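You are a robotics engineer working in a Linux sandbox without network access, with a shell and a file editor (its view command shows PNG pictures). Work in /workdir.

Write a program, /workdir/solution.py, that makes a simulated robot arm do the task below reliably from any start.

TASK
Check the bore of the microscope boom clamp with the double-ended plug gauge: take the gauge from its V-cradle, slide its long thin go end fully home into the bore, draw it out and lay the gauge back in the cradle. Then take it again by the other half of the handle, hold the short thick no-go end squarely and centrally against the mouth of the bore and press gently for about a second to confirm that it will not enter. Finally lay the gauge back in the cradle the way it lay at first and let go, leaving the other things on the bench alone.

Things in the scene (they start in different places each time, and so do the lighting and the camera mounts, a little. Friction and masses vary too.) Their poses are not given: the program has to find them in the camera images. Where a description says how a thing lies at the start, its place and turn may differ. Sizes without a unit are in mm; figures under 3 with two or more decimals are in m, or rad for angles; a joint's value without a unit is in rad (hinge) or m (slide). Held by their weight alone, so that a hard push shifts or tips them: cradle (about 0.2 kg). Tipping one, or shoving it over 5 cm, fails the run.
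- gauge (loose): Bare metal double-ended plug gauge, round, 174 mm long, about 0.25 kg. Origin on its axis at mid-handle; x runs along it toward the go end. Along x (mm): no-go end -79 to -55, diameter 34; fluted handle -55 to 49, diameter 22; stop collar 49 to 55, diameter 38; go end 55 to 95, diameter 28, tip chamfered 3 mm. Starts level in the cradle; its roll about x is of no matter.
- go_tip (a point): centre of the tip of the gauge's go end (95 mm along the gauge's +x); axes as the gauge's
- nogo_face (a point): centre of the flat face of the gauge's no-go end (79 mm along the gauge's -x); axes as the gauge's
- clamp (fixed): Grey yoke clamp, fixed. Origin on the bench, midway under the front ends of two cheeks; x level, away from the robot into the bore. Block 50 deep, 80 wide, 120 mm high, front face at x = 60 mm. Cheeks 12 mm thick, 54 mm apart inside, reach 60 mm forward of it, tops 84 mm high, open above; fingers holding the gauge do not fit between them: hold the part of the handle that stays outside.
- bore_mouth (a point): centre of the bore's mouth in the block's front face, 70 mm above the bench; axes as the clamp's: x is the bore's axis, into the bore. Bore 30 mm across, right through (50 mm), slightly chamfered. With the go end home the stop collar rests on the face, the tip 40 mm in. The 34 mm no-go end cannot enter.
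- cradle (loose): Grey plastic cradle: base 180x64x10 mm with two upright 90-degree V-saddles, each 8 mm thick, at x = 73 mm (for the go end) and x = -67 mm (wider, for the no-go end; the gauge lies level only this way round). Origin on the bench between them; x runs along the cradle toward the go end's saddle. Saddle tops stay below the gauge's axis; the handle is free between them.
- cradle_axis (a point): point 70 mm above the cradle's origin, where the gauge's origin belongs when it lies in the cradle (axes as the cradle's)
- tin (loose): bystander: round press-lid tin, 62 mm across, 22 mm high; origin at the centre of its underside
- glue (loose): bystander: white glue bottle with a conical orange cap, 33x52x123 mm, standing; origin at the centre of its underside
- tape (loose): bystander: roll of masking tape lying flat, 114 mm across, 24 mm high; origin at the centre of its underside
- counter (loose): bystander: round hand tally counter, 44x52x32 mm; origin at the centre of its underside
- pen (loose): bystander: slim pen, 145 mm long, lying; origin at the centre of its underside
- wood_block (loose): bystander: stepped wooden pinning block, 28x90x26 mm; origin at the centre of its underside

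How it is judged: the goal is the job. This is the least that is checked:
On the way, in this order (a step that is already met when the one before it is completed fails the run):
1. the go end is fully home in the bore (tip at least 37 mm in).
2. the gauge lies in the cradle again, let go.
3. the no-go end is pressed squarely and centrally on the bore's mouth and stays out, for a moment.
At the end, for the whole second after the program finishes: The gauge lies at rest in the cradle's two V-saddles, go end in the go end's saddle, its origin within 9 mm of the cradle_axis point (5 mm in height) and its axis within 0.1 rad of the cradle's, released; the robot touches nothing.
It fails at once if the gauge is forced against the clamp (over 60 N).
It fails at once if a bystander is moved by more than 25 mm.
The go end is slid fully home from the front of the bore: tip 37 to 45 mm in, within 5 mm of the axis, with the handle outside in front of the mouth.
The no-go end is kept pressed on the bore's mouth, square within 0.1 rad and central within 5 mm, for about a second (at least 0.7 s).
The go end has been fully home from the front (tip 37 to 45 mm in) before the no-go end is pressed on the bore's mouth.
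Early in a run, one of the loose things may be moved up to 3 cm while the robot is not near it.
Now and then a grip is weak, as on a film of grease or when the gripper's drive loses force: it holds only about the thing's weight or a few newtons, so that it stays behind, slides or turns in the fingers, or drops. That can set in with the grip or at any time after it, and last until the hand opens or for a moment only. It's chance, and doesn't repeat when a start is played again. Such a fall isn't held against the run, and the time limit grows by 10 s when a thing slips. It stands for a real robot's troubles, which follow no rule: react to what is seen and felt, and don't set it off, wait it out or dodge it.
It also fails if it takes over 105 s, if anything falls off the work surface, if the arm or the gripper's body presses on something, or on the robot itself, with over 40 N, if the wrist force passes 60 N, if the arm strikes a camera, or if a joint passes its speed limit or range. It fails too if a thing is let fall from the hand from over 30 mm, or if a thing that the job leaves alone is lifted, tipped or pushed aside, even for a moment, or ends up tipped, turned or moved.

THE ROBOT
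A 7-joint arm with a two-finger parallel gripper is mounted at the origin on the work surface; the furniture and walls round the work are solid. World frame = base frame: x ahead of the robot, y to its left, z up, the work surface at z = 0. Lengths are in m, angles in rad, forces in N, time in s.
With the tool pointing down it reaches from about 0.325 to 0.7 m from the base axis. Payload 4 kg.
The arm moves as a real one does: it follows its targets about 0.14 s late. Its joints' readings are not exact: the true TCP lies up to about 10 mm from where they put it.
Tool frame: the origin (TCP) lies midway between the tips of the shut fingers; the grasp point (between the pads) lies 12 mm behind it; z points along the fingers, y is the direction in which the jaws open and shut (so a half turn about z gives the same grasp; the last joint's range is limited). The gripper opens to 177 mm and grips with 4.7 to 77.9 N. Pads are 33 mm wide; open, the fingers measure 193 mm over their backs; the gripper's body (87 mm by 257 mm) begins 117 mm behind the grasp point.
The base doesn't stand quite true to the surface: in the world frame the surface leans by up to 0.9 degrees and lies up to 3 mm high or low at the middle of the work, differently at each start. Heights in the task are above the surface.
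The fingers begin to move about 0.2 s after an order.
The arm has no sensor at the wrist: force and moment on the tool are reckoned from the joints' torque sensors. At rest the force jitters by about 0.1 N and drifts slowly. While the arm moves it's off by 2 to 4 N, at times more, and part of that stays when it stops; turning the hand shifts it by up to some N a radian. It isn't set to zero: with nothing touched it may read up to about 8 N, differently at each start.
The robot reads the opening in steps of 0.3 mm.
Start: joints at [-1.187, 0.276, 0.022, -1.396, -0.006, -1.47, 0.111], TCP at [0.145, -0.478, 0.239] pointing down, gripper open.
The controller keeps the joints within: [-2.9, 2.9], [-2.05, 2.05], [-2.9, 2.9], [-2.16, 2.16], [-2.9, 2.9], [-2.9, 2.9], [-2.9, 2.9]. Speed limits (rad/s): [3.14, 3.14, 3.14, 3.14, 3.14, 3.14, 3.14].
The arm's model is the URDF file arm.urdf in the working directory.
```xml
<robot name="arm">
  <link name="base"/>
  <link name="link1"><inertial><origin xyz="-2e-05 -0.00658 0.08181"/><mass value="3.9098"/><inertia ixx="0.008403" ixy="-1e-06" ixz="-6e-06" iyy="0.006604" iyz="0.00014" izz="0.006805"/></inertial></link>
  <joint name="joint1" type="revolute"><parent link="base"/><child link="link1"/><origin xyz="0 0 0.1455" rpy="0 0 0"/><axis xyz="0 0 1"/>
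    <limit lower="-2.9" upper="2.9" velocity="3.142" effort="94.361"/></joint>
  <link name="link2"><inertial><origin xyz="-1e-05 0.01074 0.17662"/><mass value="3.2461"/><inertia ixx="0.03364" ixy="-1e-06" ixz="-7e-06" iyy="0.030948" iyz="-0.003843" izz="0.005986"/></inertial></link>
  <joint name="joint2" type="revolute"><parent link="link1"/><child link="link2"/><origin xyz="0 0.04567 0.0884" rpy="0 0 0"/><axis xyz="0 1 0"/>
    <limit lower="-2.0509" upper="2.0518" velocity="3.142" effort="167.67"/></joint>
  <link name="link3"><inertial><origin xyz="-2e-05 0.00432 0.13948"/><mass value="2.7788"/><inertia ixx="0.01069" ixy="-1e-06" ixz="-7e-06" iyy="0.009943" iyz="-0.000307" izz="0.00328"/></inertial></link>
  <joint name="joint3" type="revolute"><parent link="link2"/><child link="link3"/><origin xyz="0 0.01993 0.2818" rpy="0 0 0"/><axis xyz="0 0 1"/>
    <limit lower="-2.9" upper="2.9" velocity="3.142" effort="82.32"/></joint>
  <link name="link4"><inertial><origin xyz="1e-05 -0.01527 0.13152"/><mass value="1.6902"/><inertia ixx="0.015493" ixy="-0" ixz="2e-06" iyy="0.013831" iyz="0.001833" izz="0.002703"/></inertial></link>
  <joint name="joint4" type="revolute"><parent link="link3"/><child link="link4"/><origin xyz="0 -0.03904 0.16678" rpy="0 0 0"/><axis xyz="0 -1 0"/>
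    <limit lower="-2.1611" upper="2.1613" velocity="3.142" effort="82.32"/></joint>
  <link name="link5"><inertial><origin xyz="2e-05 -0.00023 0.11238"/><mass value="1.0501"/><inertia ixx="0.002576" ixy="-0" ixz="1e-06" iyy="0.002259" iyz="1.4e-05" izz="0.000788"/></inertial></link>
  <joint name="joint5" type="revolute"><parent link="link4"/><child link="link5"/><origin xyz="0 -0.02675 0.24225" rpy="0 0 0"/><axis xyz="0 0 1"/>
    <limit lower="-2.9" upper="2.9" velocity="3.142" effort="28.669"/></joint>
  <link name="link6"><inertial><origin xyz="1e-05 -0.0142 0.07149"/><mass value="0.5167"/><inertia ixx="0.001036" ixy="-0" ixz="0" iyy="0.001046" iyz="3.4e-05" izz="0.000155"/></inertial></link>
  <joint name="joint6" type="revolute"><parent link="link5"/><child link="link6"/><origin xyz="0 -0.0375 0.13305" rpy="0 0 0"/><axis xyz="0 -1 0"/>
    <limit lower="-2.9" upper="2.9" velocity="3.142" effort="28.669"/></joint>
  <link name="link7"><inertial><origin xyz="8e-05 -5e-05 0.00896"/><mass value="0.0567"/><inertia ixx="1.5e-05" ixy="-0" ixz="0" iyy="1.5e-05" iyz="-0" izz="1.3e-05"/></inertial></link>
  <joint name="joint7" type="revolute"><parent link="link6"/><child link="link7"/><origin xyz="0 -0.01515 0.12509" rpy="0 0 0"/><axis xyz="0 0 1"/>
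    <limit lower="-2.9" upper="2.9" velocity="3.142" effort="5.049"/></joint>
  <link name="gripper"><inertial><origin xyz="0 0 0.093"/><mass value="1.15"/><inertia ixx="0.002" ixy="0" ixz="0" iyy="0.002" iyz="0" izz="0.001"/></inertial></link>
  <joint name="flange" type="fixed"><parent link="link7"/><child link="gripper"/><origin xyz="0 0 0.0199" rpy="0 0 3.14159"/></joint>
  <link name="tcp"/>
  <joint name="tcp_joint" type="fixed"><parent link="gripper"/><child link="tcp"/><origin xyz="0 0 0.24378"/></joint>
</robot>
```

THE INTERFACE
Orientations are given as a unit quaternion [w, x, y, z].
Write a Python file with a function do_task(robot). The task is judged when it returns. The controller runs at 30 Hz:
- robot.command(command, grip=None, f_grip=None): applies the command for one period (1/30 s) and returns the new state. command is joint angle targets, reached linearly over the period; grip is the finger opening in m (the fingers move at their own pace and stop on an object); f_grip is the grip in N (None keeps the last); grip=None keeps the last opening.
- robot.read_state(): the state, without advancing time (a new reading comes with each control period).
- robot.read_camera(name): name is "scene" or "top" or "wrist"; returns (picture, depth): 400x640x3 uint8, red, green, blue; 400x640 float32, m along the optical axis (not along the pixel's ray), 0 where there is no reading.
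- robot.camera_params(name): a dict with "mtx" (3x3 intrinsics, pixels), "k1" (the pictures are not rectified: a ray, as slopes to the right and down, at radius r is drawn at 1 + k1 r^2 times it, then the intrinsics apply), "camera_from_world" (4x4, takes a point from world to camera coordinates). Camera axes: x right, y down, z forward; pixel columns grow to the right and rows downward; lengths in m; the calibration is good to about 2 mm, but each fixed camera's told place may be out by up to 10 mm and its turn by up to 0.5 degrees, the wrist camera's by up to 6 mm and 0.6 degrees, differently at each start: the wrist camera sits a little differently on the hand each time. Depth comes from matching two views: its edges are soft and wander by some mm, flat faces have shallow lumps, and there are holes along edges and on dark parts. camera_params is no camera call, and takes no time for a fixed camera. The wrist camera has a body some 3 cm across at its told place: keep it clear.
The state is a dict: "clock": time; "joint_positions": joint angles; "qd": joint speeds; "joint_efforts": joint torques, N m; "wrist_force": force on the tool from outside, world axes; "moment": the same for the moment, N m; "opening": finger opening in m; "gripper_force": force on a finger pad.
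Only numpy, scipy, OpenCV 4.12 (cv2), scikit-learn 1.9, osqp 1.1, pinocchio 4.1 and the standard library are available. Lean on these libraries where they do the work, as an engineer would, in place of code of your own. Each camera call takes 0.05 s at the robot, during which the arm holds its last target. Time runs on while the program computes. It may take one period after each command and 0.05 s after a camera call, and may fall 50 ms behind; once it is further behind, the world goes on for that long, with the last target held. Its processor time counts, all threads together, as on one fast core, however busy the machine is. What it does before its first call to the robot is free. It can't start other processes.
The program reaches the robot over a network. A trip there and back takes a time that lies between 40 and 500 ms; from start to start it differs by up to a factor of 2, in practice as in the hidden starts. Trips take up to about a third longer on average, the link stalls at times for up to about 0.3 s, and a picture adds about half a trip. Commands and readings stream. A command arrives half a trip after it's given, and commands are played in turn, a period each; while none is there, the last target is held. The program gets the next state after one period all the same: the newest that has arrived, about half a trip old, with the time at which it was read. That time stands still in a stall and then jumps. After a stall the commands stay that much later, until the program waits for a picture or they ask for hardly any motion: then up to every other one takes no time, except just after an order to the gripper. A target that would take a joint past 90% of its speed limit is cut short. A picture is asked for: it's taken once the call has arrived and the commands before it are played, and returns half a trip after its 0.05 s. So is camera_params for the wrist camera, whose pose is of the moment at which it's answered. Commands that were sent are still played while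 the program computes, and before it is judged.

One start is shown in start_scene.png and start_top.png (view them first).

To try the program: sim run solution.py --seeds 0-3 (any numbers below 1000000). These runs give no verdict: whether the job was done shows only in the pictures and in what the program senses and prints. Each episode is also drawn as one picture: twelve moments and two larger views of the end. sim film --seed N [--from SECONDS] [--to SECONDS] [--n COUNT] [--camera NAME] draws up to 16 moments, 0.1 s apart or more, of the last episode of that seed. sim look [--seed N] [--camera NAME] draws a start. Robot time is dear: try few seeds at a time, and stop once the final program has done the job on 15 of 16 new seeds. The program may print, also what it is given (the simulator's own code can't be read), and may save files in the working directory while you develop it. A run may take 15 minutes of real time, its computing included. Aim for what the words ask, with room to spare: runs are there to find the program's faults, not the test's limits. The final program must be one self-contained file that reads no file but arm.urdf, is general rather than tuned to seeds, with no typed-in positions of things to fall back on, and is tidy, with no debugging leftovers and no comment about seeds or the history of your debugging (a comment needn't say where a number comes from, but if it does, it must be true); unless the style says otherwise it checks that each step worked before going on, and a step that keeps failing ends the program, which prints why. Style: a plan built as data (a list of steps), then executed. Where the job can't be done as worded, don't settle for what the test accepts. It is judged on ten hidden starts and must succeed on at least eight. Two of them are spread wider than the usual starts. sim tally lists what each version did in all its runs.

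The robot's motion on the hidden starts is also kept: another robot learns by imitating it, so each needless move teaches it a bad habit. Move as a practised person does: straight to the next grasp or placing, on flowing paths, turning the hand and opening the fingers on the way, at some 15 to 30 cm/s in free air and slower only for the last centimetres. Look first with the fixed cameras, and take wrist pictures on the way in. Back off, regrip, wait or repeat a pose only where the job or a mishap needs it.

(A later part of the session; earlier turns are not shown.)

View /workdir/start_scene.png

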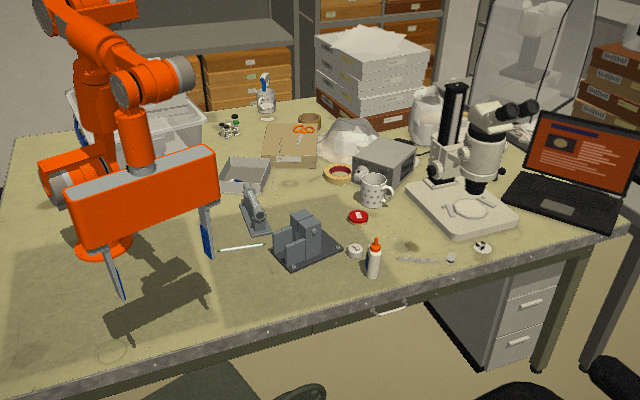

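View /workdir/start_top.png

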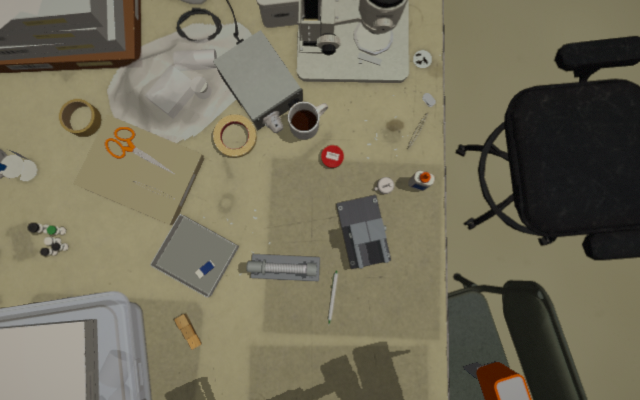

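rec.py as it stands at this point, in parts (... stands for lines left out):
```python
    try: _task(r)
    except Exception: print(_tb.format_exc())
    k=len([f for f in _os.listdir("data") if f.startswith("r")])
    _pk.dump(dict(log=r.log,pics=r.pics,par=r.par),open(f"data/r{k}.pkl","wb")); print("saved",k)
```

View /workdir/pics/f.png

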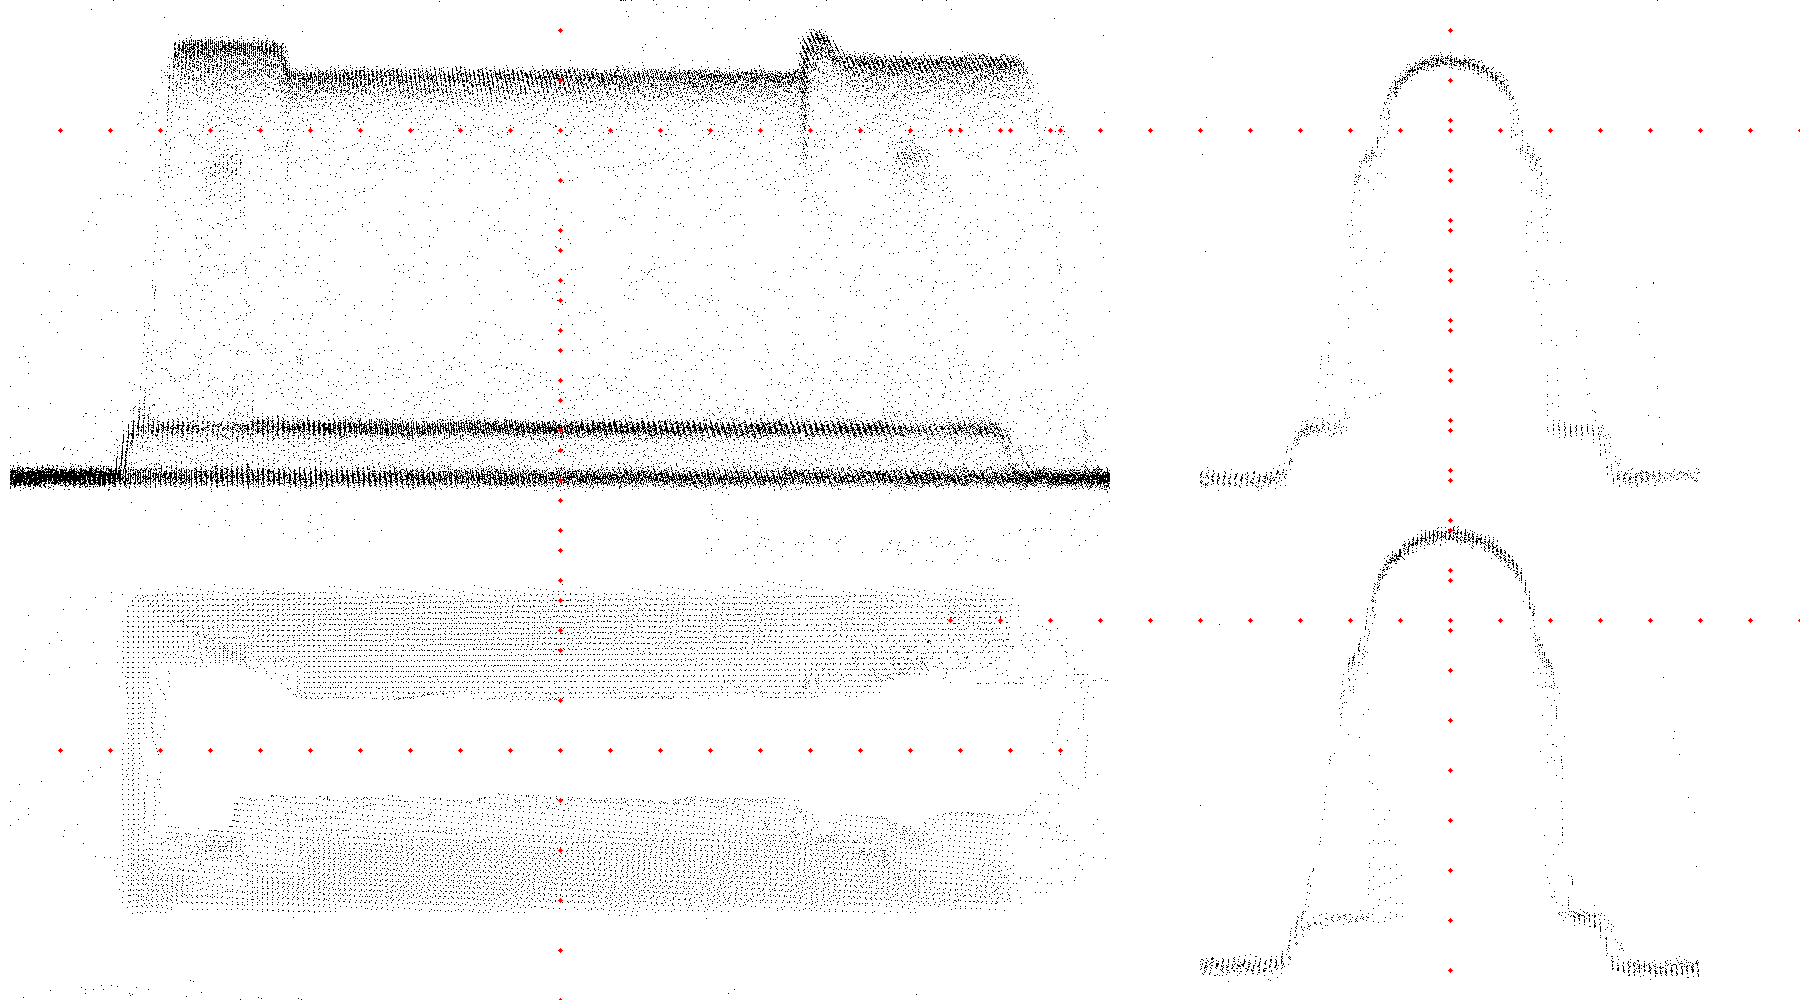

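```bash
cd /workdir; cat > solution.py <<'E'
"""Check the clamp's bore with the double-ended plug gauge.

The top camera finds the gauge and the clamp roughly. The wrist camera then sees the
gauge and its target in the same picture, so most errors of arm and camera cancel, and
the contact is felt. The job is the list PLAN at the end of the file. When a step fails,
the gauge is brought back to the cradle from wherever it is and the plan is taken up again.

Lengths are in m. A "frame" is a 4x4 matrix, and points are the columns of a 3xN array.
The hand's frame lies at the TCP with z up the fingers and x towards the wrist camera.
A "pose" is that frame as the vector (x, y, z, yaw, pitch, roll).
"""
from collections import Counter, deque
from typing import Callable, NamedTuple

import cv2
import numpy as np
import pinocchio as pin
from numpy.linalg import inv, norm
from scipy.ndimage import uniform_filter1d
from scipy.optimize import least_squares
from scipy.spatial.transform import Rotation

cv2.setNumThreads(1)

# The things, each in its own frame.
GAUGE = [(-0.079, -0.055, 0.017), (-0.055, 0.049, 0.011),   # (from x, to x, radius)
         (0.049, 0.055, 0.019), (0.055, 0.095, 0.014)]
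AXIS_HEIGHT = 0.070     # of the bore, and of the gauge in the cradle
FACE_X = 0.060          # the block's front face in the clamp's frame
HOME_DEPTH = 0.040      # of the go tip when the collar rests on the face

# The hand.
PAD_CENTRE = np.array([0.0, 0.0, 0.042])    # midway between the pads
GRASP_DEPTH = 0.020     # of the gauge's axis above the fingertips
OPEN = 0.065
GRIP_FORCE = 45.0
LOOSE_GRIP = 10.0       # holds the gauge, but lets it swivel

# Motion.
DT = 1 / 30
SPEED = 0.30
GENTLE_SPEED = 0.06
FEED_SPEED = 0.028      # towards the block and into the bore
ACCELERATION = 0.7
TURN_ARM = 0.14         # a turn of 1 rad counts as a path of this length
CLEAR_HEIGHT = 0.140    # above the bench: clears the clamp and the glue bottle
STAND_OFF = 0.012       # between the gauge's end and the face for the last look

# Contact.
BUMP_FORCE = 18.0
JAM_FORCE = 12.0
PRESS_FORCE = 6.0
PRESS_TIME = 0.9        # the picture that checks the press adds some tenths

# Vision.
WORK_AREA = np.array([[0.22, -0.52], [0.78, 0.30]])
CELL = 0.004
SURE, LIKELY = 0.88, 0.72   # values of View.gauge_support

MAX_FAILURES = 4        # of any one step


class Mishap(Exception):
    """A step did not work."""


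class End(NamedTuple):
    """One end of the gauge, and how the gauge is held to use it."""
    sign: int           # +1 if it lies along the gauge's +x
    face_x: float
    saddle_x: float     # where it rests in the cradle
    grasp_x: float      # where on the handle the fingers go


GO = End(+1, 0.095, 0.073, -0.030)
NO_GO = End(-1, -0.079, -0.067, 0.022)


# ---------------------------------------------------------------- geometry

def frame(position=(0, 0, 0), turn=(0, 0, 0)):
    T = np.eye(4)
    T[:3, :3] = pin.exp3(np.array(turn, float))
    T[:3, 3] = position
    return T


def facing(sign):
    return frame(turn=(0, 0, 0 if sign > 0 else np.pi))


def axis_frame(position, axis):
    """The frame with x along the axis and y level."""
    x = axis / norm(axis)
    y = np.array([-x[1], x[0], 0]) / norm(x[:2])
    T = frame(position)
    T[:3, :3] = np.c_[x, y, np.cross(x, y)]
    return T


def unrolled(T):
    return axis_frame(T[:3, 3], T[:3, 0])


def along(T, x):
    """The point at x on the frame's x axis."""
    return T[:3, 3] + x * T[:3, 0]


def heading(T):
    return np.arctan2(T[1, 0], T[0, 0])


def difference(A, B):
    """The distance between two frames and the angle between their x axes."""
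    return norm(A[:3, 3] - B[:3, 3]), np.arccos(np.clip(A[:3, 0] @ B[:3, 0], -1, 1))


def apply(T, points):
    T = T.astype(points.dtype)
    return T[:3, :3] @ points + T[:3, 3:]


def thinned(points, count):
    return points[:, ::max(1, points.shape[1] // count)]


def wrap(angle):
    return (angle + np.pi) % (2 * np.pi) - np.pi


def pose_frame(pose):
    T = frame(pose[:3])
    T[:3, :3] = Rotation.from_euler("ZYX", pose[3:]).as_matrix()
    return T


def frame_pose(T):
    """The hand's pose, with the yaw that keeps the last joint nearest its middle."""
    yaw, pitch, roll = Rotation.from_matrix(T[:3, :3]).as_euler("ZYX")
    bearing = np.arctan2(T[1, 3], T[0, 3])
    return np.r_[T[:3, 3], bearing + wrap(yaw - bearing), pitch, roll]


def at_height(pose, z):
    return np.r_[pose[:2], z, pose[3:]]


def shifted(pose, shift):
    return np.r_[pose[:3] + shift, pose[3:]]


def raised(pose, rise):
    return shifted(pose, (0, 0, rise))


# Shapes, as signed distances in their own frames.

def box(*sides):
    """A box, from one (coordinate, low, high) per dimension."""
    gaps = [np.maximum(low - c, c - high) for c, low, high in sides]
    outside = np.sqrt(sum(np.maximum(gap, 0) ** 2 for gap in gaps))
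    return outside + np.minimum(np.maximum.reduce(gaps), 0)


def gauge_shape(x, y, z):
    r = np.hypot(y, z)
    return np.minimum.reduce([box((x, a, b), (r, -radius, radius)) for a, b, radius in GAUGE])


def clamp_shape(x, y, z):
    block = box((x, FACE_X, 0.110), (y, -0.040, 0.040), (z, -0.1, 0.120))
    cheeks = box((x, 0, 0.080), (abs(y), 0.027, 0.039), (z, -0.1, 0.084))
    return np.minimum(np.maximum(block, 0.015 - np.hypot(y, z - AXIS_HEIGHT)), cheeks)


def base_shape(x, y, z):
    """The cradle's base on the bench. The cradle's frame, the seat, lies at the cradle_axis point."""
    base = box((x, -0.087, 0.093), (y, -0.032, 0.032), (z, -0.2, 0.010 - AXIS_HEIGHT))
    return np.minimum(base, z + AXIS_HEIGHT)


def saddles_shape(x, y, z):
    return np.minimum(*(box((x - end.saddle_x, -0.004, 0.004), (y, -0.022, 0.022), (z, -0.1, -0.004))
                        for end in (GO, NO_GO)))


def fingers_shape(x, y, z, opening):
    return box((x, -0.017, 0.017), (abs(y) - opening / 2, 0, 0.012), (z, 0, 0.130))


def clear_of(shape, T, points, margin):
    """The points that lie more than the margin outside a shape."""
    return points.compress(shape(*apply(inv(T), points)) > margin, axis=1)


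# -------------------------------------------------------------- perception

class Camera:
    """A camera's lens and its told place."""

    def __init__(self, params):
        self.mtx = np.array(params["mtx"])
        self.distortion = np.array([params["k1"], 0, 0, 0])
        self.told = inv(params["camera_from_world"])
        slopes = cv2.initInverseRectificationMap(self.mtx, self.distortion, np.eye(3), np.eye(3),
                                                 (640, 400), cv2.CV_32FC1)
        self.rays = np.stack([*slopes, np.ones((400, 640), np.float32)])

    def pixels(self, points):
        pixels, _ = cv2.projectPoints(points.T.copy(), np.zeros(3), np.zeros(3), self.mtx, self.distortion)
        return np.rint(np.clip(pixels[:, 0].T, -1e4, 1e4)).astype(int)


class View:
    """One depth picture, as points in the world."""

    def __init__(self, camera, place, depth):
        self.camera, self.place, self.depth = camera, place, depth
        self.points = apply(place, (camera.rays * depth).reshape(3, -1).compress(depth.ravel() > 0, axis=1))

    def without_edges(self):
        """The view less the pixels that are smeared between a near and a far surface."""
        filled = np.where(self.depth > 0, self.depth, cv2.medianBlur(self.depth, 3))
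        step = cv2.morphologyEx(filled, cv2.MORPH_GRADIENT, np.ones((3, 3)))
        return View(self.camera, self.place, self.depth * (step < 0.025 * filled))

    def around(self, centre, radius):
        return self.points.compress((abs(self.points[:2] - np.float32(centre[:2, None])) < radius).all(0), axis=1)

    def gauge_support(self, gauge):
        """The share of the gauge's back, where it isn't hidden, that is seen just where the frame puts it."""
        xs = np.linspace(NO_GO.face_x + 0.004, GO.face_x - 0.005, 56)
        radii = np.select([xs <= b for _, b, _ in GAUGE], [r for _, _, r in GAUGE])
        T = inv(self.place) @ gauge
        centres = T[:3, 3:] + T[:3, :1] * xs
        outwards = T[:3, :1] * (T[:3, 0] @ centres) - centres
        back = centres + radii * outwards / norm(outwards, axis=0)
        u, v = self.camera.pixels(back)
        inside = (back[2] > 0) & (u >= 0) & (u < 640) & (v >= 0) & (v < 400)
        seen = self.depth[v[inside], u[inside]]
        error = seen - back[2, inside]
        error = error[(seen > 0) & (error > -0.02)]
        return (abs(error) < 0.002).sum() / max(len(error), 0.65 * len(xs))


def fit_shape(shape, T, points, gates, round_bar=False):
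    """Move the frame T until the shape's surface meets the points.

    Each gate is one round, with the points that lie that near the surface. A round bar
    is not rolled, and only its upper half counts. Returns the frame and the share of
    the last round's points that lie on the surface.
    """
    free = [0, 1, 2, 4, 5] if round_bar else [0, 1, 2, 3, 4, 5]
    scale = np.repeat([0.003, 0.045], 3)[free]
    step = 2e-4
    probes = np.c_[np.zeros(3), step * np.eye(3)][:, :, None]

    def motion(values):
        twist = np.zeros(6)
        twist[free] = values
        return frame(twist[:3], twist[3:])

    def residuals(values, local):
        return shape(*apply(motion(values), local))

    def jacobian(values, local):
        moved = apply(motion(values), local)
        distances = shape(*(moved[:, None] + probes))
        normals = (distances[1:] - distances[0]) / step
        return np.r_[normals, np.cross(moved, normals, axis=0)][free].T

    for gate in gates:
        last = gate == gates[-1]
        local = apply(inv(T), thinned(points, 12000 if last else 4000).astype(float))
        if round_bar:
            local = local[:, local[2] > 0.003 - gate]
        local = thinned(local[:, abs(shape(*local)) < gate], 1500 if last else 500)
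        if local.shape[1] < 40:
            return T, 0.0
        result = least_squares(residuals, np.zeros(len(free)), jacobian, args=(local,), loss="cauchy",
                               f_scale=gate / 4, x_scale=scale, max_nfev=12, ftol=3e-4, gtol=None)
        T = T @ inv(motion(result.x))
    return T, np.mean(abs(result.fun) < 0.0015)


def fit_gauge(view, points, guesses, gates):
    """The best fit of the gauge from any of the guesses, with its support."""
    best = None, -1.0
    for guess in guesses:
        nearby = points.compress(gauge_shape(*apply(inv(guess), points)) < 1.5 * gates[0], axis=1)
        gauge = unrolled(fit_shape(gauge_shape, unrolled(guess), nearby, gates, round_bar=True)[0])
        support = view.gauge_support(gauge)
        if support > best[1]:
            best = gauge, support
        if support > SURE:
            break
    return best


def fit_bench(points):
    """The bench as (a, b, c) with z = a x + b y + c."""
    x, y, z = thinned(points.compress(abs(points[2]) < 0.04, axis=1), 3000)
    if len(z) < 100:
        raise Mishap("the bench is not in view")
    design = np.c_[x, y, np.ones_like(x)]
    error = z - np.percentile(z, 30)
    for tolerance in (0.008, 0.005, 0.004, 0.003):
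        on = abs(error) < tolerance
        plane = np.linalg.lstsq(design[on], z[on], rcond=None)[0]
        error = z - design @ plane
    return plane


def above(bench, points):
    return points[2] - bench[0] * points[0] - bench[1] * points[1] - bench[2]


class Outline:
    """A shape's level sections, as matched filters for every turn about the point at x = centre."""

    def __init__(self, shape, levels, centre, radius):
        self.centre = centre
        steps = np.arange(-round(radius / CELL), round(radius / CELL) + 1) * CELL
        gx, gy = np.meshgrid(steps, steps, indexing="ij")
        self.filters = {}
        for yaw in np.radians(np.arange(0, 360, 10)):
            x = gx * np.cos(yaw) + gy * np.sin(yaw) + centre
            y = gy * np.cos(yaw) - gx * np.sin(yaw)
            self.filters[yaw] = [self.kernel(shape(x, y, np.full_like(x, z))) for z in levels]

    @staticmethod
    def kernel(distance):
        body, margin = distance <= 0, (distance > 0.004) & (distance < 0.018)
        return np.float32(body / body.sum() - margin / margin.sum())


GAUGE_OUTLINE = Outline(gauge_shape, [0.0], 0.008, 0.108)
CLAMP_OUTLINE = Outline(clamp_shape, [0.110, 0.045], 0.055, 0.088)
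BASE_OUTLINE = Outline(lambda x, y, z: box((x, -0.087, 0.093), (y, -0.032, 0.032)), [0.0], 0.003, 0.116)
GAUGE_IN_CRADLE = [(0.055, 0.100)]                  # the heights at which the sections show
GAUGE_ANYWHERE = [(0.015, 0.170)]
CLAMP_HEIGHTS = [(0.104, 0.135), (0.060, 0.135)]
BASE_HEIGHTS = [(0.006, 0.015)]


class HeightMap:
    """Heights above the bench on a grid, NaN where unseen, for finding things by their outline."""

    def __init__(self, points, low, high):
        self.corner = low
        points = points.compress(((points[:2] > low[:, None]) & (points[:2] < high[:, None])).all(0), axis=1)
        self.bench = fit_bench(points)
        self.heights = np.full(((high - low) / CELL).astype(int) + 2, np.nan, np.float32)
        cells = ((points[:2] - low[:, None]) / CELL).astype(int)
        np.fmax.at(self.heights, tuple(cells), np.float32(above(self.bench, points)))

    def places(self):
        """The x and y of every cell."""
        return self.corner[:, None, None] + (np.indices(self.heights.shape) + 0.5) * CELL

    def find(self, outline, bands, height, about=0.0, within=np.pi):
        """The outline's best match, as a frame at a height above the bench, and its score (1 at best)."""
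        masks = [np.float32((((self.heights > low) & (self.heights < high)) - 0.5) * np.isfinite(self.heights))
                 for low, high in bands]
        matches = []
        for yaw, kernels in outline.filters.items():
            if abs(wrap(yaw - about)) <= within:
                scores = sum(cv2.filter2D(mask, -1, kernel, borderType=cv2.BORDER_CONSTANT)
                             for mask, kernel in zip(masks, kernels)) / len(masks)
                matches.append((scores.max(), scores.argmax(), yaw))
        score, cell, yaw = max(matches)
        x, y = self.places().reshape(2, -1)[:, cell]
        return frame((x, y, self.bench @ (x, y, 1) + height), (0, 0, yaw)) @ frame((-outline.centre, 0, 0)), score

    def gauge_guesses(self):
        """Frames for the most gauge-like ridge, sloping as it does, one each way round."""
        flat, _ = self.find(GAUGE_OUTLINE, GAUGE_ANYWHERE, 0.0)
        x, y, _ = apply(inv(flat), np.r_[self.places().reshape(2, -1), np.zeros((1, self.heights.size))])
        z = self.heights.ravel()
        ridge = (abs(x - GAUGE_OUTLINE.centre) < 0.07) & (abs(y) < 0.008) & (z > GAUGE_ANYWHERE[0][0])
        if ridge.sum() < 20:
            return []
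        slope, top = np.polyfit(x[ridge] - GAUGE_OUTLINE.centre, z[ridge], 1)
        middle = flat @ frame((GAUGE_OUTLINE.centre, 0, top - 0.012), (0, -np.arctan(slope), 0))
        return [middle @ facing(sign) @ frame((-GAUGE_OUTLINE.centre, 0, 0)) for sign in (1, -1)]


def pad_midpoint(camera, mount, picture, depth, opening):
    """Where the point between the two blue pads appears in the hand's frame."""
    rays = (np.float32(mount[:3, :3]) @ camera.rays.reshape(3, -1)).reshape(camera.rays.shape)
    x, y, z = rays * depth + np.float32(mount[:3, 3, None, None])
    red, green, blue = cv2.split(cv2.GaussianBlur(np.float32(picture), (0, 0), 0.7))
    blueness = blue - (red + green) / 2
    centres = []
    for side in (-1, 1):
        finger = (depth > 0) & (abs(y - side * opening / 2) < 0.012) & (abs(x) < 0.03)
        pad, bare = finger & (abs(z - PAD_CENTRE[2]) < 0.02), finger & (abs(z - 0.102) < 0.012)
        if min(pad.sum(), bare.sum()) < 50:
            raise Mishap("the wrist camera does not see the finger pads")
        mask = np.uint8(blueness > (np.median(blueness[pad]) + np.median(blueness[bare])) / 2)
        _, labels = cv2.connectedComponents(cv2.morphologyEx(mask, cv2.MORPH_CLOSE, np.ones((3, 3))))
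        mask = labels == np.bincount(labels[pad & (labels > 0)]).argmax()
        u, v = cv2.convexHull(cv2.findNonZero(np.uint8(mask)))[:, 0].T
        face = np.median(y[pad & mask])
        rim = mount[:3, 3:] + rays[:, v, u] * (face - mount[1, 3]) / rays[1, v, u]
        m = cv2.moments(np.float32(rim[::2].T))
        centres.append([m["m10"] / m["m00"], face, m["m01"] / m["m00"]])
    return np.mean(centres, axis=0)


# ------------------------------------------------------------------ motion

def path_lengths(poses):
    steps = np.diff(poses, axis=0) * np.repeat([1, TURN_ARM], 3)
    return np.r_[0, np.cumsum(norm(steps, axis=1))]


def rounded(corners, radii):
    """A line of poses through the corners, with each inner one cut by a curve of its own size."""
    legs = np.maximum(np.diff(path_lengths(corners)), 1e-9)
    room = legs / 2
    room[[0, -1]] = legs[[0, -1]] * 0.95
    t = np.linspace(0, 1, 16)[:, None]
    curves = []
    for i, radius in enumerate(radii, 1):
        before, after = (corners[i] + (corners[j] - corners[i]) * min(radius, room[leg]) / legs[leg]
                         for j, leg in ((i - 1, i - 1), (i + 1, i)))
        curves.append((1 - t) ** 2 * before + 2 * t * (1 - t) * corners[i] + t ** 2 * after)
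    return np.vstack([corners[0], *curves, corners[-1]])


def timed(line, speed, gentle):
    """One pose per period along the line, from rest to rest; slow over its first and last gentle lengths."""
    knots = path_lengths(line)
    if knots[-1] < 1e-4:
        return line[-1:]

    def poses_at(lengths):
        return np.array([np.interp(lengths, knots, column) for column in line.T]).T

    s, ds = np.linspace(0, knots[-1], int(knots[-1] / 0.002) + 5, retstep=True)
    bend = norm(np.gradient(np.gradient(poses_at(s)[:, :3], ds, axis=0), ds, axis=0), axis=1)
    limit = np.minimum(speed, np.sqrt(1.5 * ACCELERATION / (bend + 1e-6)))
    limit[(s < gentle[0]) | (s > s[-1] - gentle[1])] = min(speed, GENTLE_SPEED)
    limit[[0, -1]] = 0
    v = np.sqrt((limit ** 2 + 2 * ACCELERATION * abs(s[:, None] - s)).min(axis=1))
    times = np.r_[0, np.cumsum(2 * ds / (v[1:] + v[:-1]))]
    progress = np.interp(np.arange(-DT, times[-1] + 3 * DT, DT), times, s)
    return poses_at(uniform_filter1d(progress, 5, mode="nearest"))


class Arm:
    """Cartesian commands, the gripper and the force readings. The third joint stays where it starts."""

    MOVING = [0, 1, 3, 4, 5, 6]
    TCP_TO_HAND = frame(turn=(np.pi, 0, 0))

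    def __init__(self, robot):
        self.model = pin.buildModelFromUrdf("arm.urdf")
        self.data = self.model.createData()
        self.tcp = self.model.getFrameId("tcp")
        self.robot = robot
        self.state = robot.read_state()
        self.joints = np.array(self.state["joint_positions"])
        self.pose = frame_pose(self.hand(self.joints))
        self.forces = deque([self.state["wrist_force"]], maxlen=3)
        self.holding = False

    def hand(self, joints):
        pin.framesForwardKinematics(self.model, self.data, np.array(joints))
        return self.data.oMf[self.tcp].homogeneous @ self.TCP_TO_HAND

    def solve(self, pose, joints):
        goal, joints = pose_frame(pose), joints.copy()
        for _ in range(20):
            T = self.hand(joints)
            error = np.r_[goal[:3, 3] - T[:3, 3], pin.log3(goal[:3, :3] @ T[:3, :3].T)]
            if norm(error) < 2e-5:
                if np.all(abs(joints) < self.model.upperPositionLimit - 0.015):
                    return joints
                break
            J = pin.computeFrameJacobian(self.model, self.data, joints, self.tcp, pin.LOCAL_WORLD_ALIGNED)
            joints[self.MOVING] += np.linalg.lstsq(J[:, self.MOVING], error, rcond=1e-4)[0]
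        raise Mishap(f"the pose {pose.round(2)} is out of reach")

    def can_reach(self, pose):
        joints = self.joints
        try:
            for between in np.linspace(self.pose, pose, 8):
                joints = self.solve(between, joints)
        except Mishap:
            return False
        return True

    @property
    def force(self):
        return np.mean(self.forces, axis=0)

    @property
    def grips_firmly(self):
        return self.state["gripper_force"] > GRIP_FORCE / 2

    def send(self, pose, grip=None, f_grip=None):
        self.joints, self.pose = self.solve(pose, self.joints), np.array(pose)
        self.state = self.robot.command(self.joints, grip, f_grip)
        self.forces.append(self.state["wrist_force"])
        if self.holding and self.state["opening"] < 0.015:
            self.holding = False
            raise Mishap("the gauge has left the fingers")

    def wait(self, seconds, until=lambda: False):
        for _ in range(round(seconds / DT)):
            if until():
                return
            self.send(self.pose)

    def glide(self, *corners, radii=None, speed=SPEED, gentle=(0, 0), grip=None, max_force=BUMP_FORCE):
        """Move through the corners in one sweep. On a bump, give way and raise Mishap."""
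        line = rounded(np.array([self.pose, *corners]), radii or [0.045] * (len(corners) - 1))
        usual = self.force
        for pose in timed(line, speed, gentle):
            self.send(pose, grip)
            if norm(self.force - usual) > max_force:
                for back in np.linspace(pose, frame_pose(self.hand(self.state["joint_positions"])), 6)[1:]:
                    self.send(back)
                raise Mishap("the hand met something in its way")
            usual += 0.02 * (self.force - usual)

    def close(self):
        self.send(self.pose, 0.0, GRIP_FORCE)
        self.wait(1.5, lambda: self.state["gripper_force"] > 1 or self.state["opening"] < 0.015)
        self.wait(0.3, lambda: self.grips_firmly)
        if not 0.017 < self.state["opening"] < 0.026:
            raise Mishap(f"the fingers closed to {self.state['opening'] * 1000:.0f} mm, not on the handle")
        self.holding = True

    def open(self, width=OPEN):
        self.holding = False
        wide_enough = min(self.state["opening"] + 0.006, width - 0.002)
        self.send(self.pose, width, GRIP_FORCE)
        self.wait(1.5, lambda: self.state["opening"] > wide_enough)
        if self.state["opening"] <= wide_enough:
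            raise Mishap("the fingers do not open")


# ----------------------------------------------------------------- the job

class Job:
    """What is known about the scene, and the steps that the plan is made of."""

    def __init__(self, robot):
        self.robot, self.arm = robot, Arm(robot)
        self.parked = self.arm.pose
        self.top = Camera(robot.camera_params("top"))
        self.wrist = Camera(robot.camera_params("wrist"))
        self.mount = inv(self.arm.hand(robot.read_state()["joint_positions"])) @ self.wrist.told
        self.hand = None            # the hand's frame at the last wrist picture
        self.gauge = self.seat = self.clamp = None
        self.in_hand = None         # the gauge in the hand's frame, as last seen
        self.as_taken = None        # and as it was grasped
        self.scenery = None         # heights seen from above at the start, less the gauge
        self.clamp_seen_closely = False

    @property
    def bench_z(self):
        return self.seat[2, 3] - AXIS_HEIGHT

    # Seeing.

    def look_from_above(self):
        return HeightMap(View(self.top, self.top.told, self.robot.read_camera("top")[1]).points, *WORK_AREA)

    def look(self, settle=0.2):
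        """Take a wrist picture. It shows a moment slightly before the state that comes with it."""
        self.arm.wait(settle)
        depth = self.robot.read_camera("wrist")[1]
        state = self.robot.read_state()
        self.hand = self.arm.hand(state["joint_positions"] - 0.07 * state["qd"])
        return View(self.wrist, self.hand @ self.mount, depth)

    def unexplained(self, points):
        """The points that belong neither to the hand, nor the clamp, nor the saddles."""
        x, y, z = apply(inv(self.hand), points)
        fingers = fingers_shape(x, y, z, self.arm.state["opening"]) < 0.004
        points = points.compress(~fingers & (z < 0.085), axis=1)
        return clear_of(saddles_shape, self.seat, clear_of(clamp_shape, self.clamp, points, 0.004), 0.002)

    def gauge_points(self, view, centre, radius):
        points = view.around(centre, radius)
        return self.unexplained(points.compress(above(fit_bench(points), points) > 0.014, axis=1))

    def see_loose_gauge(self, view, guesses, radius):
        """Look for the gauge at the guesses, and failing that anywhere within the radius of the first."""
        centre = guesses[0][:3, 3]
        points = self.gauge_points(view, centre, radius)
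        best = fit_gauge(view, points, guesses, (0.025, 0.010, 0.003))
        if best[1] <= SURE:
            heights = HeightMap(self.unexplained(view.without_edges().around(centre, radius)),
                                centre[:2] - radius, centre[:2] + radius)
            other = fit_gauge(view, points, heights.gauge_guesses(), (0.025, 0.010, 0.003))
            best = max(best, other, key=lambda fit: fit[1])
        if best[1] > LIKELY:
            self.gauge = best[0]
        return best[1] > LIKELY

    def see_held_gauge(self, view):
        points = self.gauge_points(view, self.hand[:3, 3], 0.15)
        gauge, support = fit_gauge(view, points, [self.hand @ self.in_hand], (0.010, 0.003))
        if support <= SURE:
            pivot = frame((0, 0, GRASP_DEPTH / 2))
            swivelled = [self.hand @ pivot @ frame(turn=(0, angle, 0)) @ frame((0, 0, -GRASP_DEPTH)) @ self.as_taken
                         for angle in (0, 0.25, -0.25, 0.5, -0.5, 0.75, -0.75, 1.0, -1.0)]
            gauge, support = max((gauge, support), fit_gauge(view, points, swivelled, (0.025, 0.010, 0.003)),
                                 key=lambda fit: fit[1])
        if support <= LIKELY:
            raise Mishap("the gauge is not seen in the fingers")
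        self.gauge, self.in_hand = gauge, unrolled(inv(self.hand) @ gauge)

    def see_clamp(self, view):
        points = view.around(along(self.clamp, 0.055), 0.11)
        points = clear_of(gauge_shape, self.gauge, points.compress(points[2] > self.bench_z + 0.03, axis=1), 0.005)
        gates = (0.008, 0.003) if self.clamp_seen_closely else (0.03, 0.012, 0.006, 0.003)
        clamp, quality = fit_shape(clamp_shape, self.clamp, points, gates)
        if quality < 0.8:
            raise Mishap("the clamp is not where it was expected")
        self.clamp, self.clamp_seen_closely = clamp, True

    def see_cradle(self, view):
        centre = self.seat[:3, 3]
        points = view.without_edges().around(centre, 0.16)
        heights = HeightMap(points.compress(points[2] < self.bench_z + 0.04, axis=1), centre[:2] - 0.16, centre[:2] + 0.16)
        rough, score = heights.find(BASE_OUTLINE, BASE_HEIGHTS, AXIS_HEIGHT, heading(self.seat), 0.5)
        points = view.around(centre, 0.16)
        x, y, z = apply(inv(rough), points)
        points = points.compress((abs(x) < 0.11) & (abs(y) < 0.05) & (z < -0.055), axis=1)
        seat, quality = fit_shape(base_shape, rough, points, (0.012, 0.006, 0.003))
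        if score < 0.35 or quality < 0.8:
            raise Mishap("the cradle is not seen")
        self.seat = seat

    # Checks.

    def is_seated(self):
        x, y, z = (inv(self.seat) @ self.gauge)[:3, 3]
        return abs(x) < 0.006 and np.hypot(y, z) < 0.004 and difference(self.seat, self.gauge)[1] < 0.06

    def check_grip(self, view):
        self.see_held_gauge(view)
        shift, turn = difference(self.in_hand, self.as_taken)
        if shift > 0.004 or turn > 0.05:
            raise Mishap(f"the gauge has slipped in the fingers ({shift * 1000:.0f} mm, {turn:.2f} rad)")
        if not self.arm.grips_firmly:
            raise Mishap("the grip has lost its force")

    def measure_at_bore(self, end):
        """How far the end is in the bore, how far off its axis and how far out of square."""
        view = self.look(settle=0)
        self.see_held_gauge(view)
        self.see_clamp(view)
        gauge = inv(self.clamp @ frame((FACE_X, 0, AXIS_HEIGHT))) @ self.gauge
        face = along(gauge, end.face_x)
        return face[0], norm(face[1:]), difference(gauge, facing(end.sign))[1]

    # Poses.

    def grasp_pose(self, x, sign):
        """The fingers round the handle at x, clear of the bench, with the camera towards the end of that sign."""
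        depth = np.clip(along(self.gauge, x)[2] - self.bench_z - 0.006, 0.010, GRASP_DEPTH)
        pose = frame_pose(self.gauge @ frame((x, 0, 0)) @ facing(sign))
        pose[4] = np.clip(pose[4], -0.5, 0.5)
        return shifted(pose, -depth * pose_frame(pose)[:3, 2])

    def bore_pose(self, end, gap, rise=0.0):
        """The held gauge's end on the bore's axis (or above it), a gap in front of the face."""
        gauge = self.clamp @ frame((FACE_X - gap, 0, AXIS_HEIGHT + rise)) @ facing(end.sign) @ frame((-end.face_x, 0, 0))
        return frame_pose(gauge @ inv(self.in_hand))

    def seat_poses(self):
        """Where the hand is when the gauge's lower end meets its saddle, and when both ends rest."""
        axis = self.in_hand[:3, 0]
        held_x = -self.in_hand[0, 3] / axis[0]
        level = axis_frame(along(self.in_hand, held_x), axis * (1, 1, 0)) @ frame((-held_x, 0, 0))
        hand = self.seat @ inv(level)
        saddle_x = (GO if axis[2] < 0 else NO_GO).saddle_x
        rest = frame_pose(hand)
        return shifted(rest, along(self.seat, saddle_x) - along(hand @ self.in_hand, saddle_x)), rest

    def carry_z(self):
        """The height of the TCP at which the fingers and the held gauge clear everything."""
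        lowest = min(along(self.in_hand, end.face_x)[2] for end in (GO, NO_GO)) - 0.019
        return self.bench_z + CLEAR_HEIGHT - min(lowest, 0)

    # Moves.

    def hover_over(self, grasp):
        """Bring the open hand above a grasp, turning it on the way, and look."""
        arm = self.arm
        hover = at_height(grasp, max(grasp[2] + 0.07, self.bench_z + CLEAR_HEIGHT - 0.01))
        if norm(hover[:2] - arm.pose[:2]) > 0.08:
            travel_z = max(hover[2], self.bench_z + CLEAR_HEIGHT + 0.03)
            corners = [at_height(hover, travel_z), hover]
        else:
            travel_z, corners = hover[2], [hover]
        if arm.pose[2] < travel_z - 0.01 and path_lengths([arm.pose, at_height(hover, arm.pose[2])])[-1] > 0.005:
            corners.insert(0, at_height(arm.pose, travel_z))
        arm.glide(*corners, radii=[0.03, 0.045][:len(corners) - 1], grip=OPEN)
        return self.look()

    def grasp(self, pose, width=OPEN):
        self.arm.glide(shifted(pose, 0.05 * pose_frame(pose)[:3, 2]), pose, radii=[0.025], gentle=(0, 0.004), grip=width)
        self.in_hand = self.as_taken = unrolled(inv(pose_frame(pose)) @ self.gauge)
        self.arm.close()

    def bring_to_bore(self, end):
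        """Carry the gauge to the clamp, lower it between the cheeks and line it up with a close look."""
        arm, z = self.arm, self.carry_z()
        way = [at_height(arm.pose, z), at_height(self.bore_pose(end, 0.04), z)]
        if not self.clamp_seen_closely:
            arm.glide(*way, self.bore_pose(end, 0.036, rise=0.055))
            view = self.look(settle=0.1)
            self.check_grip(view)
            self.see_clamp(view)
            way = []
        arm.glide(*way, self.bore_pose(end, 0.02, rise=0.035), self.bore_pose(end, STAND_OFF), gentle=(0, 0.004))
        view = self.look()
        self.check_grip(view)
        self.see_clamp(view)

    def push(self, end, depth, seconds):
        """Feed the gauge along the bore's axis to its stop and lean on it. True if the stop was felt that long."""
        arm, free = self.arm, self.arm.force
        lean = 0.0025       # the target's lead over the stop: the arm is the spring
        arm.glide(self.bore_pose(end, 0.005), self.bore_pose(end, -depth - lean), radii=[0.003],
                  speed=FEED_SPEED, max_force=JAM_FORCE)
        felt_since = None
        for tick in range(round((seconds + 1.5) / DT)):
            force = (free - arm.force) @ self.clamp[:3, 0]
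            if force < PRESS_FORCE / 2:
                felt_since = None
            elif felt_since is None:
                felt_since = arm.state["clock"]
            elif arm.state["clock"] - felt_since >= seconds:
                return True
            if tick * DT > 0.25:
                lean = np.clip(lean + 0.0006 * (PRESS_FORCE - force) * DT, 0.002, 0.006)
            arm.send(self.bore_pose(end, -depth - lean))
        return False

    def way_out(self):
        """The corners that lead the gauge out of the bore and away from the block, if it is there."""
        gauge = inv(self.clamp) @ pose_frame(self.arm.pose) @ self.in_hand
        x, y, z = max((along(gauge, end.face_x) for end in (GO, NO_GO)), key=lambda face: face[0])
        if not (FACE_X - 0.03 < x < FACE_X + 0.05 and abs(y) < 0.03 and z < 0.13):
            return []
        back = -self.clamp[:3, 0]
        out = shifted(self.arm.pose, max(x - FACE_X + 0.014, 0.002) * back)
        return [out, at_height(shifted(out, 0.02 * back), self.carry_z())]

    def carry_to_cradle(self):
        arm, z = self.arm, self.carry_z()
        touch, _ = self.seat_poses()
        out = self.way_out()
        drawn = max(norm(out[0][:3] - arm.pose[:3]) - 0.014, 0) if out else 0
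        arm.glide(*(out or [at_height(arm.pose, z)]), at_height(touch, z), raised(touch, 0.045),
                  radii=[0.010, 0.045, 0.045] if out else None, gentle=(drawn, 0))
        view = self.look()
        self.see_held_gauge(view)
        self.see_cradle(view)

    def set_down(self):
        """Lower the gauge into the saddles and let go. If it hangs aslant, it swivels level on the lower saddle."""
        arm = self.arm
        touch, rest = self.seat_poses()
        aslant = abs(self.in_hand[2, 0]) > 0.05
        first = touch if aslant else rest
        arm.glide(at_height(first, (arm.pose[2] + first[2]) / 2), first, gentle=(0, 0.008))
        if aslant:
            arm.send(arm.pose, 0.0, LOOSE_GRIP)
            arm.glide(rest, speed=GENTLE_SPEED)
        arm.open()

    # Getting the gauge back after a mishap.

    def find_lost_gauge(self):
        """Look for the gauge below the hand, and failing that from above with the arm out of the way."""
        arm = self.arm
        last_seen = self.gauge if self.in_hand is None else pose_frame(arm.pose) @ self.in_hand
        arm.open()
        arm.glide(at_height(arm.pose, max(arm.pose[2], self.bench_z + CLEAR_HEIGHT)))
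        if self.see_loose_gauge(self.look(settle=0.4), [last_seen, self.gauge, self.seat], 0.3):
            return
        arm.glide(at_height(arm.pose, self.parked[2]), self.parked)
        arm.wait(0.2)
        heights = self.look_from_above()
        heights.heights[heights.heights < self.scenery + 0.010] = 0
        guesses = heights.gauge_guesses()
        if not guesses:
            raise Mishap("the gauge is nowhere to be seen in the work area")
        self.gauge = guesses[0]

    def free_grasps(self, view):
        """Yield the (pose, opening) of each reachable grasp on the handle that has room for the fingers."""
        points = view.without_edges().around(self.gauge[:3, 3], 0.14)
        points = points.compress((above(fit_bench(points), points) > 0.005) & (points[2] < self.hand[2, 3] - 0.005), axis=1)
        points = clear_of(gauge_shape, self.gauge, points, 0.004)
        for rise in (0.0, 0.005):
            for width in (0.050, 0.036):
                for x in (0.005, -0.015, NO_GO.grasp_x, GO.grasp_x, 0.029, -0.036):
                    poses = [raised(self.grasp_pose(x, sign), rise) for sign in (1, -1)]
                    for pose in sorted(poses, key=lambda p: abs(p[3] - self.arm.pose[3])):
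                        local = apply(inv(pose_frame(pose)), points)
                        swept = np.minimum(fingers_shape(*local, width), fingers_shape(*local, 0.024))
                        if (swept < 0.002).sum() < 6 and self.arm.can_reach(pose):
                            yield pose, width

    def pick_up_stray_gauge(self):
        """Watch the gauge from above until it lies still, and take it unless it lies in the cradle."""
        for _ in range(6):
            before = self.gauge
            over = [frame_pose(frame(before[:3, 3], (0, 0, heading(before))) @ facing(sign)) for sign in (1, -1)]
            over = [pose for pose in over if self.arm.can_reach(raised(pose, 0.1))]
            if not over:
                raise Mishap("the gauge lies out of reach")
            view = self.hover_over(min(over, key=lambda pose: abs(pose[3] - self.arm.pose[3])))
            if not self.see_loose_gauge(view, [before], 0.18):
                raise Mishap("the gauge is not where it was seen")
            if difference(before, self.gauge)[0] < 0.006:
                break
        if difference(self.seat, self.gauge)[0] < 0.05:
            self.see_cradle(view)
        if self.is_seated():
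            return
        pose, width = next(self.free_grasps(view), (None, None))
        if pose is None:
            raise Mishap("the gauge lies where the fingers cannot get at it")
        if abs(pose[3] - self.arm.pose[3]) > 0.5:
            self.arm.glide(at_height(pose, self.arm.pose[2]))
        self.grasp(pose, width)

    def recover(self):
        """Get the gauge back into the cradle and the hand free."""
        if self.seat is None:
            return
        if self.arm.holding:
            self.see_held_gauge(self.look())
        else:
            self.find_lost_gauge()
            self.in_hand = None
            if self.is_seated():
                return
            self.pick_up_stray_gauge()
        if self.arm.holding:
            self.lay_back()

    # The steps of the plan.

    def survey(self):
        self.mount[:3, 3] += PAD_CENTRE - pad_midpoint(self.wrist, self.mount, *self.robot.read_camera("wrist"),
                                                       self.arm.state["opening"])
        heights = self.look_from_above()
        gauge, gauge_score = heights.find(GAUGE_OUTLINE, GAUGE_IN_CRADLE, AXIS_HEIGHT)
        clamp, clamp_score = heights.find(CLAMP_OUTLINE, CLAMP_HEIGHTS, 0.0)
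        if min(gauge_score, clamp_score) < 0.5:
            raise Mishap("the top camera does not see both the gauge and the clamp")
        self.gauge, self.seat, self.clamp = gauge, gauge, clamp
        x, y = heights.places().reshape(2, -1)
        on_gauge = gauge_shape(*apply(inv(gauge), np.array([x, y, np.full_like(x, gauge[2, 3])]))) < 0.012
        scenery = np.where(on_gauge.reshape(heights.heights.shape), 0, np.nan_to_num(heights.heights))
        self.scenery = cv2.dilate(scenery, np.ones((3, 3)))

    def check_seated(self, end):
        """Look at the gauge from above the grasp for that end, and check that it lies in the cradle."""
        for _ in range(2):
            before = self.gauge
            view = self.hover_over(self.grasp_pose(end.grasp_x, end.sign))
            if not self.see_loose_gauge(view, [before], 0.16):
                raise Mishap("the gauge is not at the cradle")
            if difference(before, self.gauge)[1] < 0.5:
                break
        if self.as_taken is None:
            # Untouched, the gauge shows better than the top camera did where the seat is and how high the bench.
            self.clamp[2, 3] += self.gauge[2, 3] - self.seat[2, 3]
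            self.seat = self.gauge
        self.see_cradle(view)
        if not self.is_seated():
            raise Mishap("the gauge does not lie properly in the cradle")

    def take(self, end):
        self.check_seated(end)
        self.grasp(self.grasp_pose(end.grasp_x, end.sign))
        if not self.arm.grips_firmly:
            raise Mishap("the grip has no force")
        self.arm.glide(raised(self.arm.pose, 0.03))
        self.check_grip(self.look(settle=0))

    def try_go(self, end):
        self.bring_to_bore(end)
        self.push(end, HOME_DEPTH, 0.1)
        depth, offset, _ = self.measure_at_bore(end)
        if depth < HOME_DEPTH - 0.0015 or offset > 0.004:
            raise Mishap(f"the go end is {depth * 1000:.1f} mm in, not home")
        print(f"go end home: {depth * 1000:.1f} mm in, {offset * 1000:.1f} mm off the axis")

    def try_no_go(self, end):
        self.bring_to_bore(end)
        if not self.push(end, 0.0, PRESS_TIME):
            raise Mishap("no steady pressure was felt on the no-go end")
        depth, offset, tilt = self.measure_at_bore(end)
        report = f"{depth * 1000:.1f} mm in, {offset * 1000:.1f} mm off centre, {tilt:.3f} rad out of square"
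        if abs(depth) > 0.003 or offset > 0.0035 or tilt > 0.06:
            raise Mishap(f"the no-go end does not sit on the mouth: {report}")
        print(f"no-go end stays out: {report}")

    def lay_back(self):
        touch, _ = self.seat_poses()
        if norm(touch[:2] - self.arm.pose[:2]) > 0.02 or abs(touch[3] - self.arm.pose[3]) > 0.1 \
                or self.arm.pose[2] < touch[2] - 0.008:
            self.carry_to_cradle()
        self.set_down()
        self.gauge, self.in_hand = self.seat, None

    def finish(self):
        self.check_seated(GO if np.cos(self.arm.pose[3] - heading(self.seat)) > 0 else NO_GO)


class Step(NamedTuple):
    name: str
    action: Callable
    args: tuple
    after_mishap: int   # where to go on, relative to this step, once the gauge is back in the cradle


PLAN = [
    Step("find the gauge and the clamp", Job.survey, (), 0),
    Step("take the gauge by the half nearer the no-go end", Job.take, (GO,), 0),
    Step("slide the go end home", Job.try_go, (GO,), -1),
    Step("draw the gauge out and lay it in the cradle", Job.lay_back, (), +1),
    Step("take the gauge by the half nearer the go end", Job.take, (NO_GO,), 0),
    Step("press the no-go end on the bore's mouth", Job.try_no_go, (NO_GO,), -1),
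    Step("lay the gauge back in the cradle", Job.lay_back, (), +1),
    Step("lift the hand and see that the gauge lies right", Job.finish, (), 0),
]


def do_task(robot):
    job = Job(robot)
    failures = Counter()
    index, upset = 0, False
    while index < len(PLAN):
        step = PLAN[index]
        try:
            if upset:
                job.recover()
                upset = False
            step.action(job, *step.args)
            index += 1
        except Mishap as mishap:
            print(f"{job.arm.state['clock']:.1f} s, {'recovering' if upset else step.name}: {mishap}")
            failures[index] += 1
            if failures[index] >= MAX_FAILURES:
                print(f"giving up: could not {step.name}")
                return
            index, upset = index + step.after_mishap, True
    print("done: the go end goes home, the no-go end stays out, and the gauge is back in its cradle")
E
cat > dbg.py <<'E'


def _d(T): return np.r_[T[:3,3]*1000,np.degrees(Rotation.from_matrix(T[:3,:3]).as_euler("ZYX"))].round(1)
np.set_printoptions(suppress=True,precision=2,linewidth=170)
_VERB=True
_fg,_fs,_find=fit_gauge,fit_shape,HeightMap.find
_notes=[]
def fit_gauge(*a):
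    r=_fg(*a);_notes.append(f"sup={r[1]:.2f}");return r
def fit_shape(*a,**k):
    r=_fs(*a,**k)
    if not k:_notes.append(f"q={r[1]:.2f}")
    return r
def _f(*a):
    r=_find(*a);_notes.append(f"sc={r[1]:.2f}");return r
HeightMap.find=_f
def _wrap(n,show):
    f=getattr(Job,n)
    def g(s,*a):
        try: return f(s,*a)
        finally:
            if _VERB: print(f"  {s.arm.state['clock']:.1f} {n}",show(s),*_notes)
            _notes.clear()
    setattr(Job,n,g)
_wrap("see_loose_gauge",lambda s:_d(s.gauge));_wrap("see_held_gauge",lambda s:_d(s.in_hand));_wrap("see_clamp",lambda s:_d(s.clamp))
_wrap("see_cradle",lambda s:f"{_d(s.seat)} rel {_d(inv(s.seat)@s.gauge)}")
E
cat > replay.py <<'E'
# replays recorded pictures into the job's perception
exec(open("solution.py").read());exec(open("dbg.py").read())
import pickle,sys,time
def load(k):
    r=pickle.load(open(f"data/r{k}.pkl","rb"))
    class R:
        i=0
        def read_state(s): return s.st
        def camera_params(s,n): return r["par"][n][0]
        def read_camera(s,n):
            p=r["pics"][s.i];s.i+=1;s.st=p["st"];assert p["name"]==n;return p["im"],p["d"]
    rb=R();rb.st=r["par"]["wrist"][1];j=Job(rb);j.survey()
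    def view(i):
        rb.i=i;v=j.look(0);j.arm.state=rb.st;return v
    return r,j,view
if __name__=="__main__":
    r,j,view=load(3);print(j.mount[:3,3])
    def T(f,*a):
        t=time.process_time();f(*a);print("      ms",round((time.process_time()-t)*1000))
    def take(i,e):
        v=view(i);T(j.see_loose_gauge,v,[j.gauge],.16);j.seat=j.gauge;T(j.see_cradle,v)
        p=j.grasp_pose(e.grasp_x,e.sign);j.in_hand=j.as_taken=unrolled(inv(pose_frame(p))@j.gauge)
    for o,e in((0,GO),(6,NO_GO)):
        take(2+o,e);T(j.see_held_gauge,view(3+o))
        for i in(4,5,6): v=view(i+o);T(j.see_held_gauge,v);T(j.see_clamp,v)
        v=view(7+o);T(j.see_held_gauge,v);T(j.see_cradle,v);j.gauge=j.seat
    take(14,GO)
E
python replay.py
```

```text
[ 0.08 -0.01  0.22]
  3.9 see_loose_gauge [ 570.1 -316.6   73.7   95.1    0.     0. ] sc=0.83 sc=0.89 sup=0.98
      ms 71
  3.9 see_cradle [ 570.  -320.6   74.2   95.4    0.1    0.6] rel [ 4.  -0.5 -0.5 -0.2 -0.1 -0.6] sc=0.59 q=0.93
      ms 93
  6.2 see_held_gauge [31.   0.4 11.5 -0.1  0.3  0. ] sup=1.00
      ms 48
  8.9 see_held_gauge [31.   0.4 11.6 -0.1  0.3  0. ] sup=1.00
      ms 46
  8.9 see_clamp [501.3 -38.6   5.2 -10.7  -0.    0.6] q=0.94
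      ms 35
  10.2 see_held_gauge [30.6  0.3 11.6 -0.   0.3  0. ] sup=0.98
      ms 34
  10.2 see_clamp [501.5 -38.5   5.2 -10.5  -0.1   0.6] q=0.97
      ms 29
  16.1 see_held_gauge [31.   0.4 12.1 -0.2 -0.6  0. ] sup=0.98
      ms 46
  16.1 see_clamp [501.4 -39.    5.4 -10.5  -0.1   0.6] q=0.97
      ms 31
  20.7 see_held_gauge [30.8  0.4 11.4 -0.   0.3  0. ] sup=1.00
      ms 46
  20.7 see_cradle [ 568.1 -317.1   73.6   95.4    0.     0.5] rel [ 2.5 -3.7 45.4 -0.1  0.9 -0.5] sc=0.52 q=0.94
      ms 94
  24.7 see_loose_gauge [ 569.4 -313.2   74.1   95.    -0.     0. ] sup=0.96
      ms 61
  24.7 see_cradle [ 569.7 -313.5   74.6   95.1   -0.    -0.4] rel [ 0.3  0.3 -0.5 -0.1 -0.   0.4] sc=0.57 q=0.94
      ms 80
  26.9 see_held_gauge [  21.4    0.4   11.5 -180.    -0.2    0. ] sup=0.98
      ms 35
  29.4 see_held_gauge [  21.2    0.5   11.7 -179.9   -0.2    0. ] sup=0.98
      ms 46
  29.4 see_clamp [501.3 -38.8   5.1 -10.   -0.1   0.5] q=0.96
      ms 34
  30.8 see_held_gauge [  21.2    0.4   11.7 -179.9   -0.2    0. ] sup=0.98
      ms 35
  30.8 see_clamp [501.6 -38.7   5.1 -10.4  -0.1   0.7] q=0.96
      ms 46
  34.1 see_held_gauge [  21.3    0.4   11.8 -179.8    0.1    0. ] sup=0.98
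      ms 33
  34.1 see_clamp [501.4 -38.7   5.4 -10.5  -0.1   0.5] q=0.97
      ms 48
  37.3 see_held_gauge [  21.3    0.4   11.6 -179.9   -0.2    0. ] sup=0.98
      ms 33
  37.3 see_cradle [ 570.6 -313.4   73.9   95.3    0.    -0.4] rel [ 3.3 -1.4 45.6 -0.2 -0.4  0.4] sc=0.49 q=0.95
      ms 95
  39.6 see_loose_gauge [ 569.5 -314.2   74.2   95.1   -0.1    0. ] sup=1.00
      ms 47
  39.6 see_cradle [ 569.6 -314.1   74.6   94.5   -0.    -0.4] rel [-0.   0.1 -0.4  0.5 -0.1  0.4] sc=0.56 q=0.93
      ms 81
```

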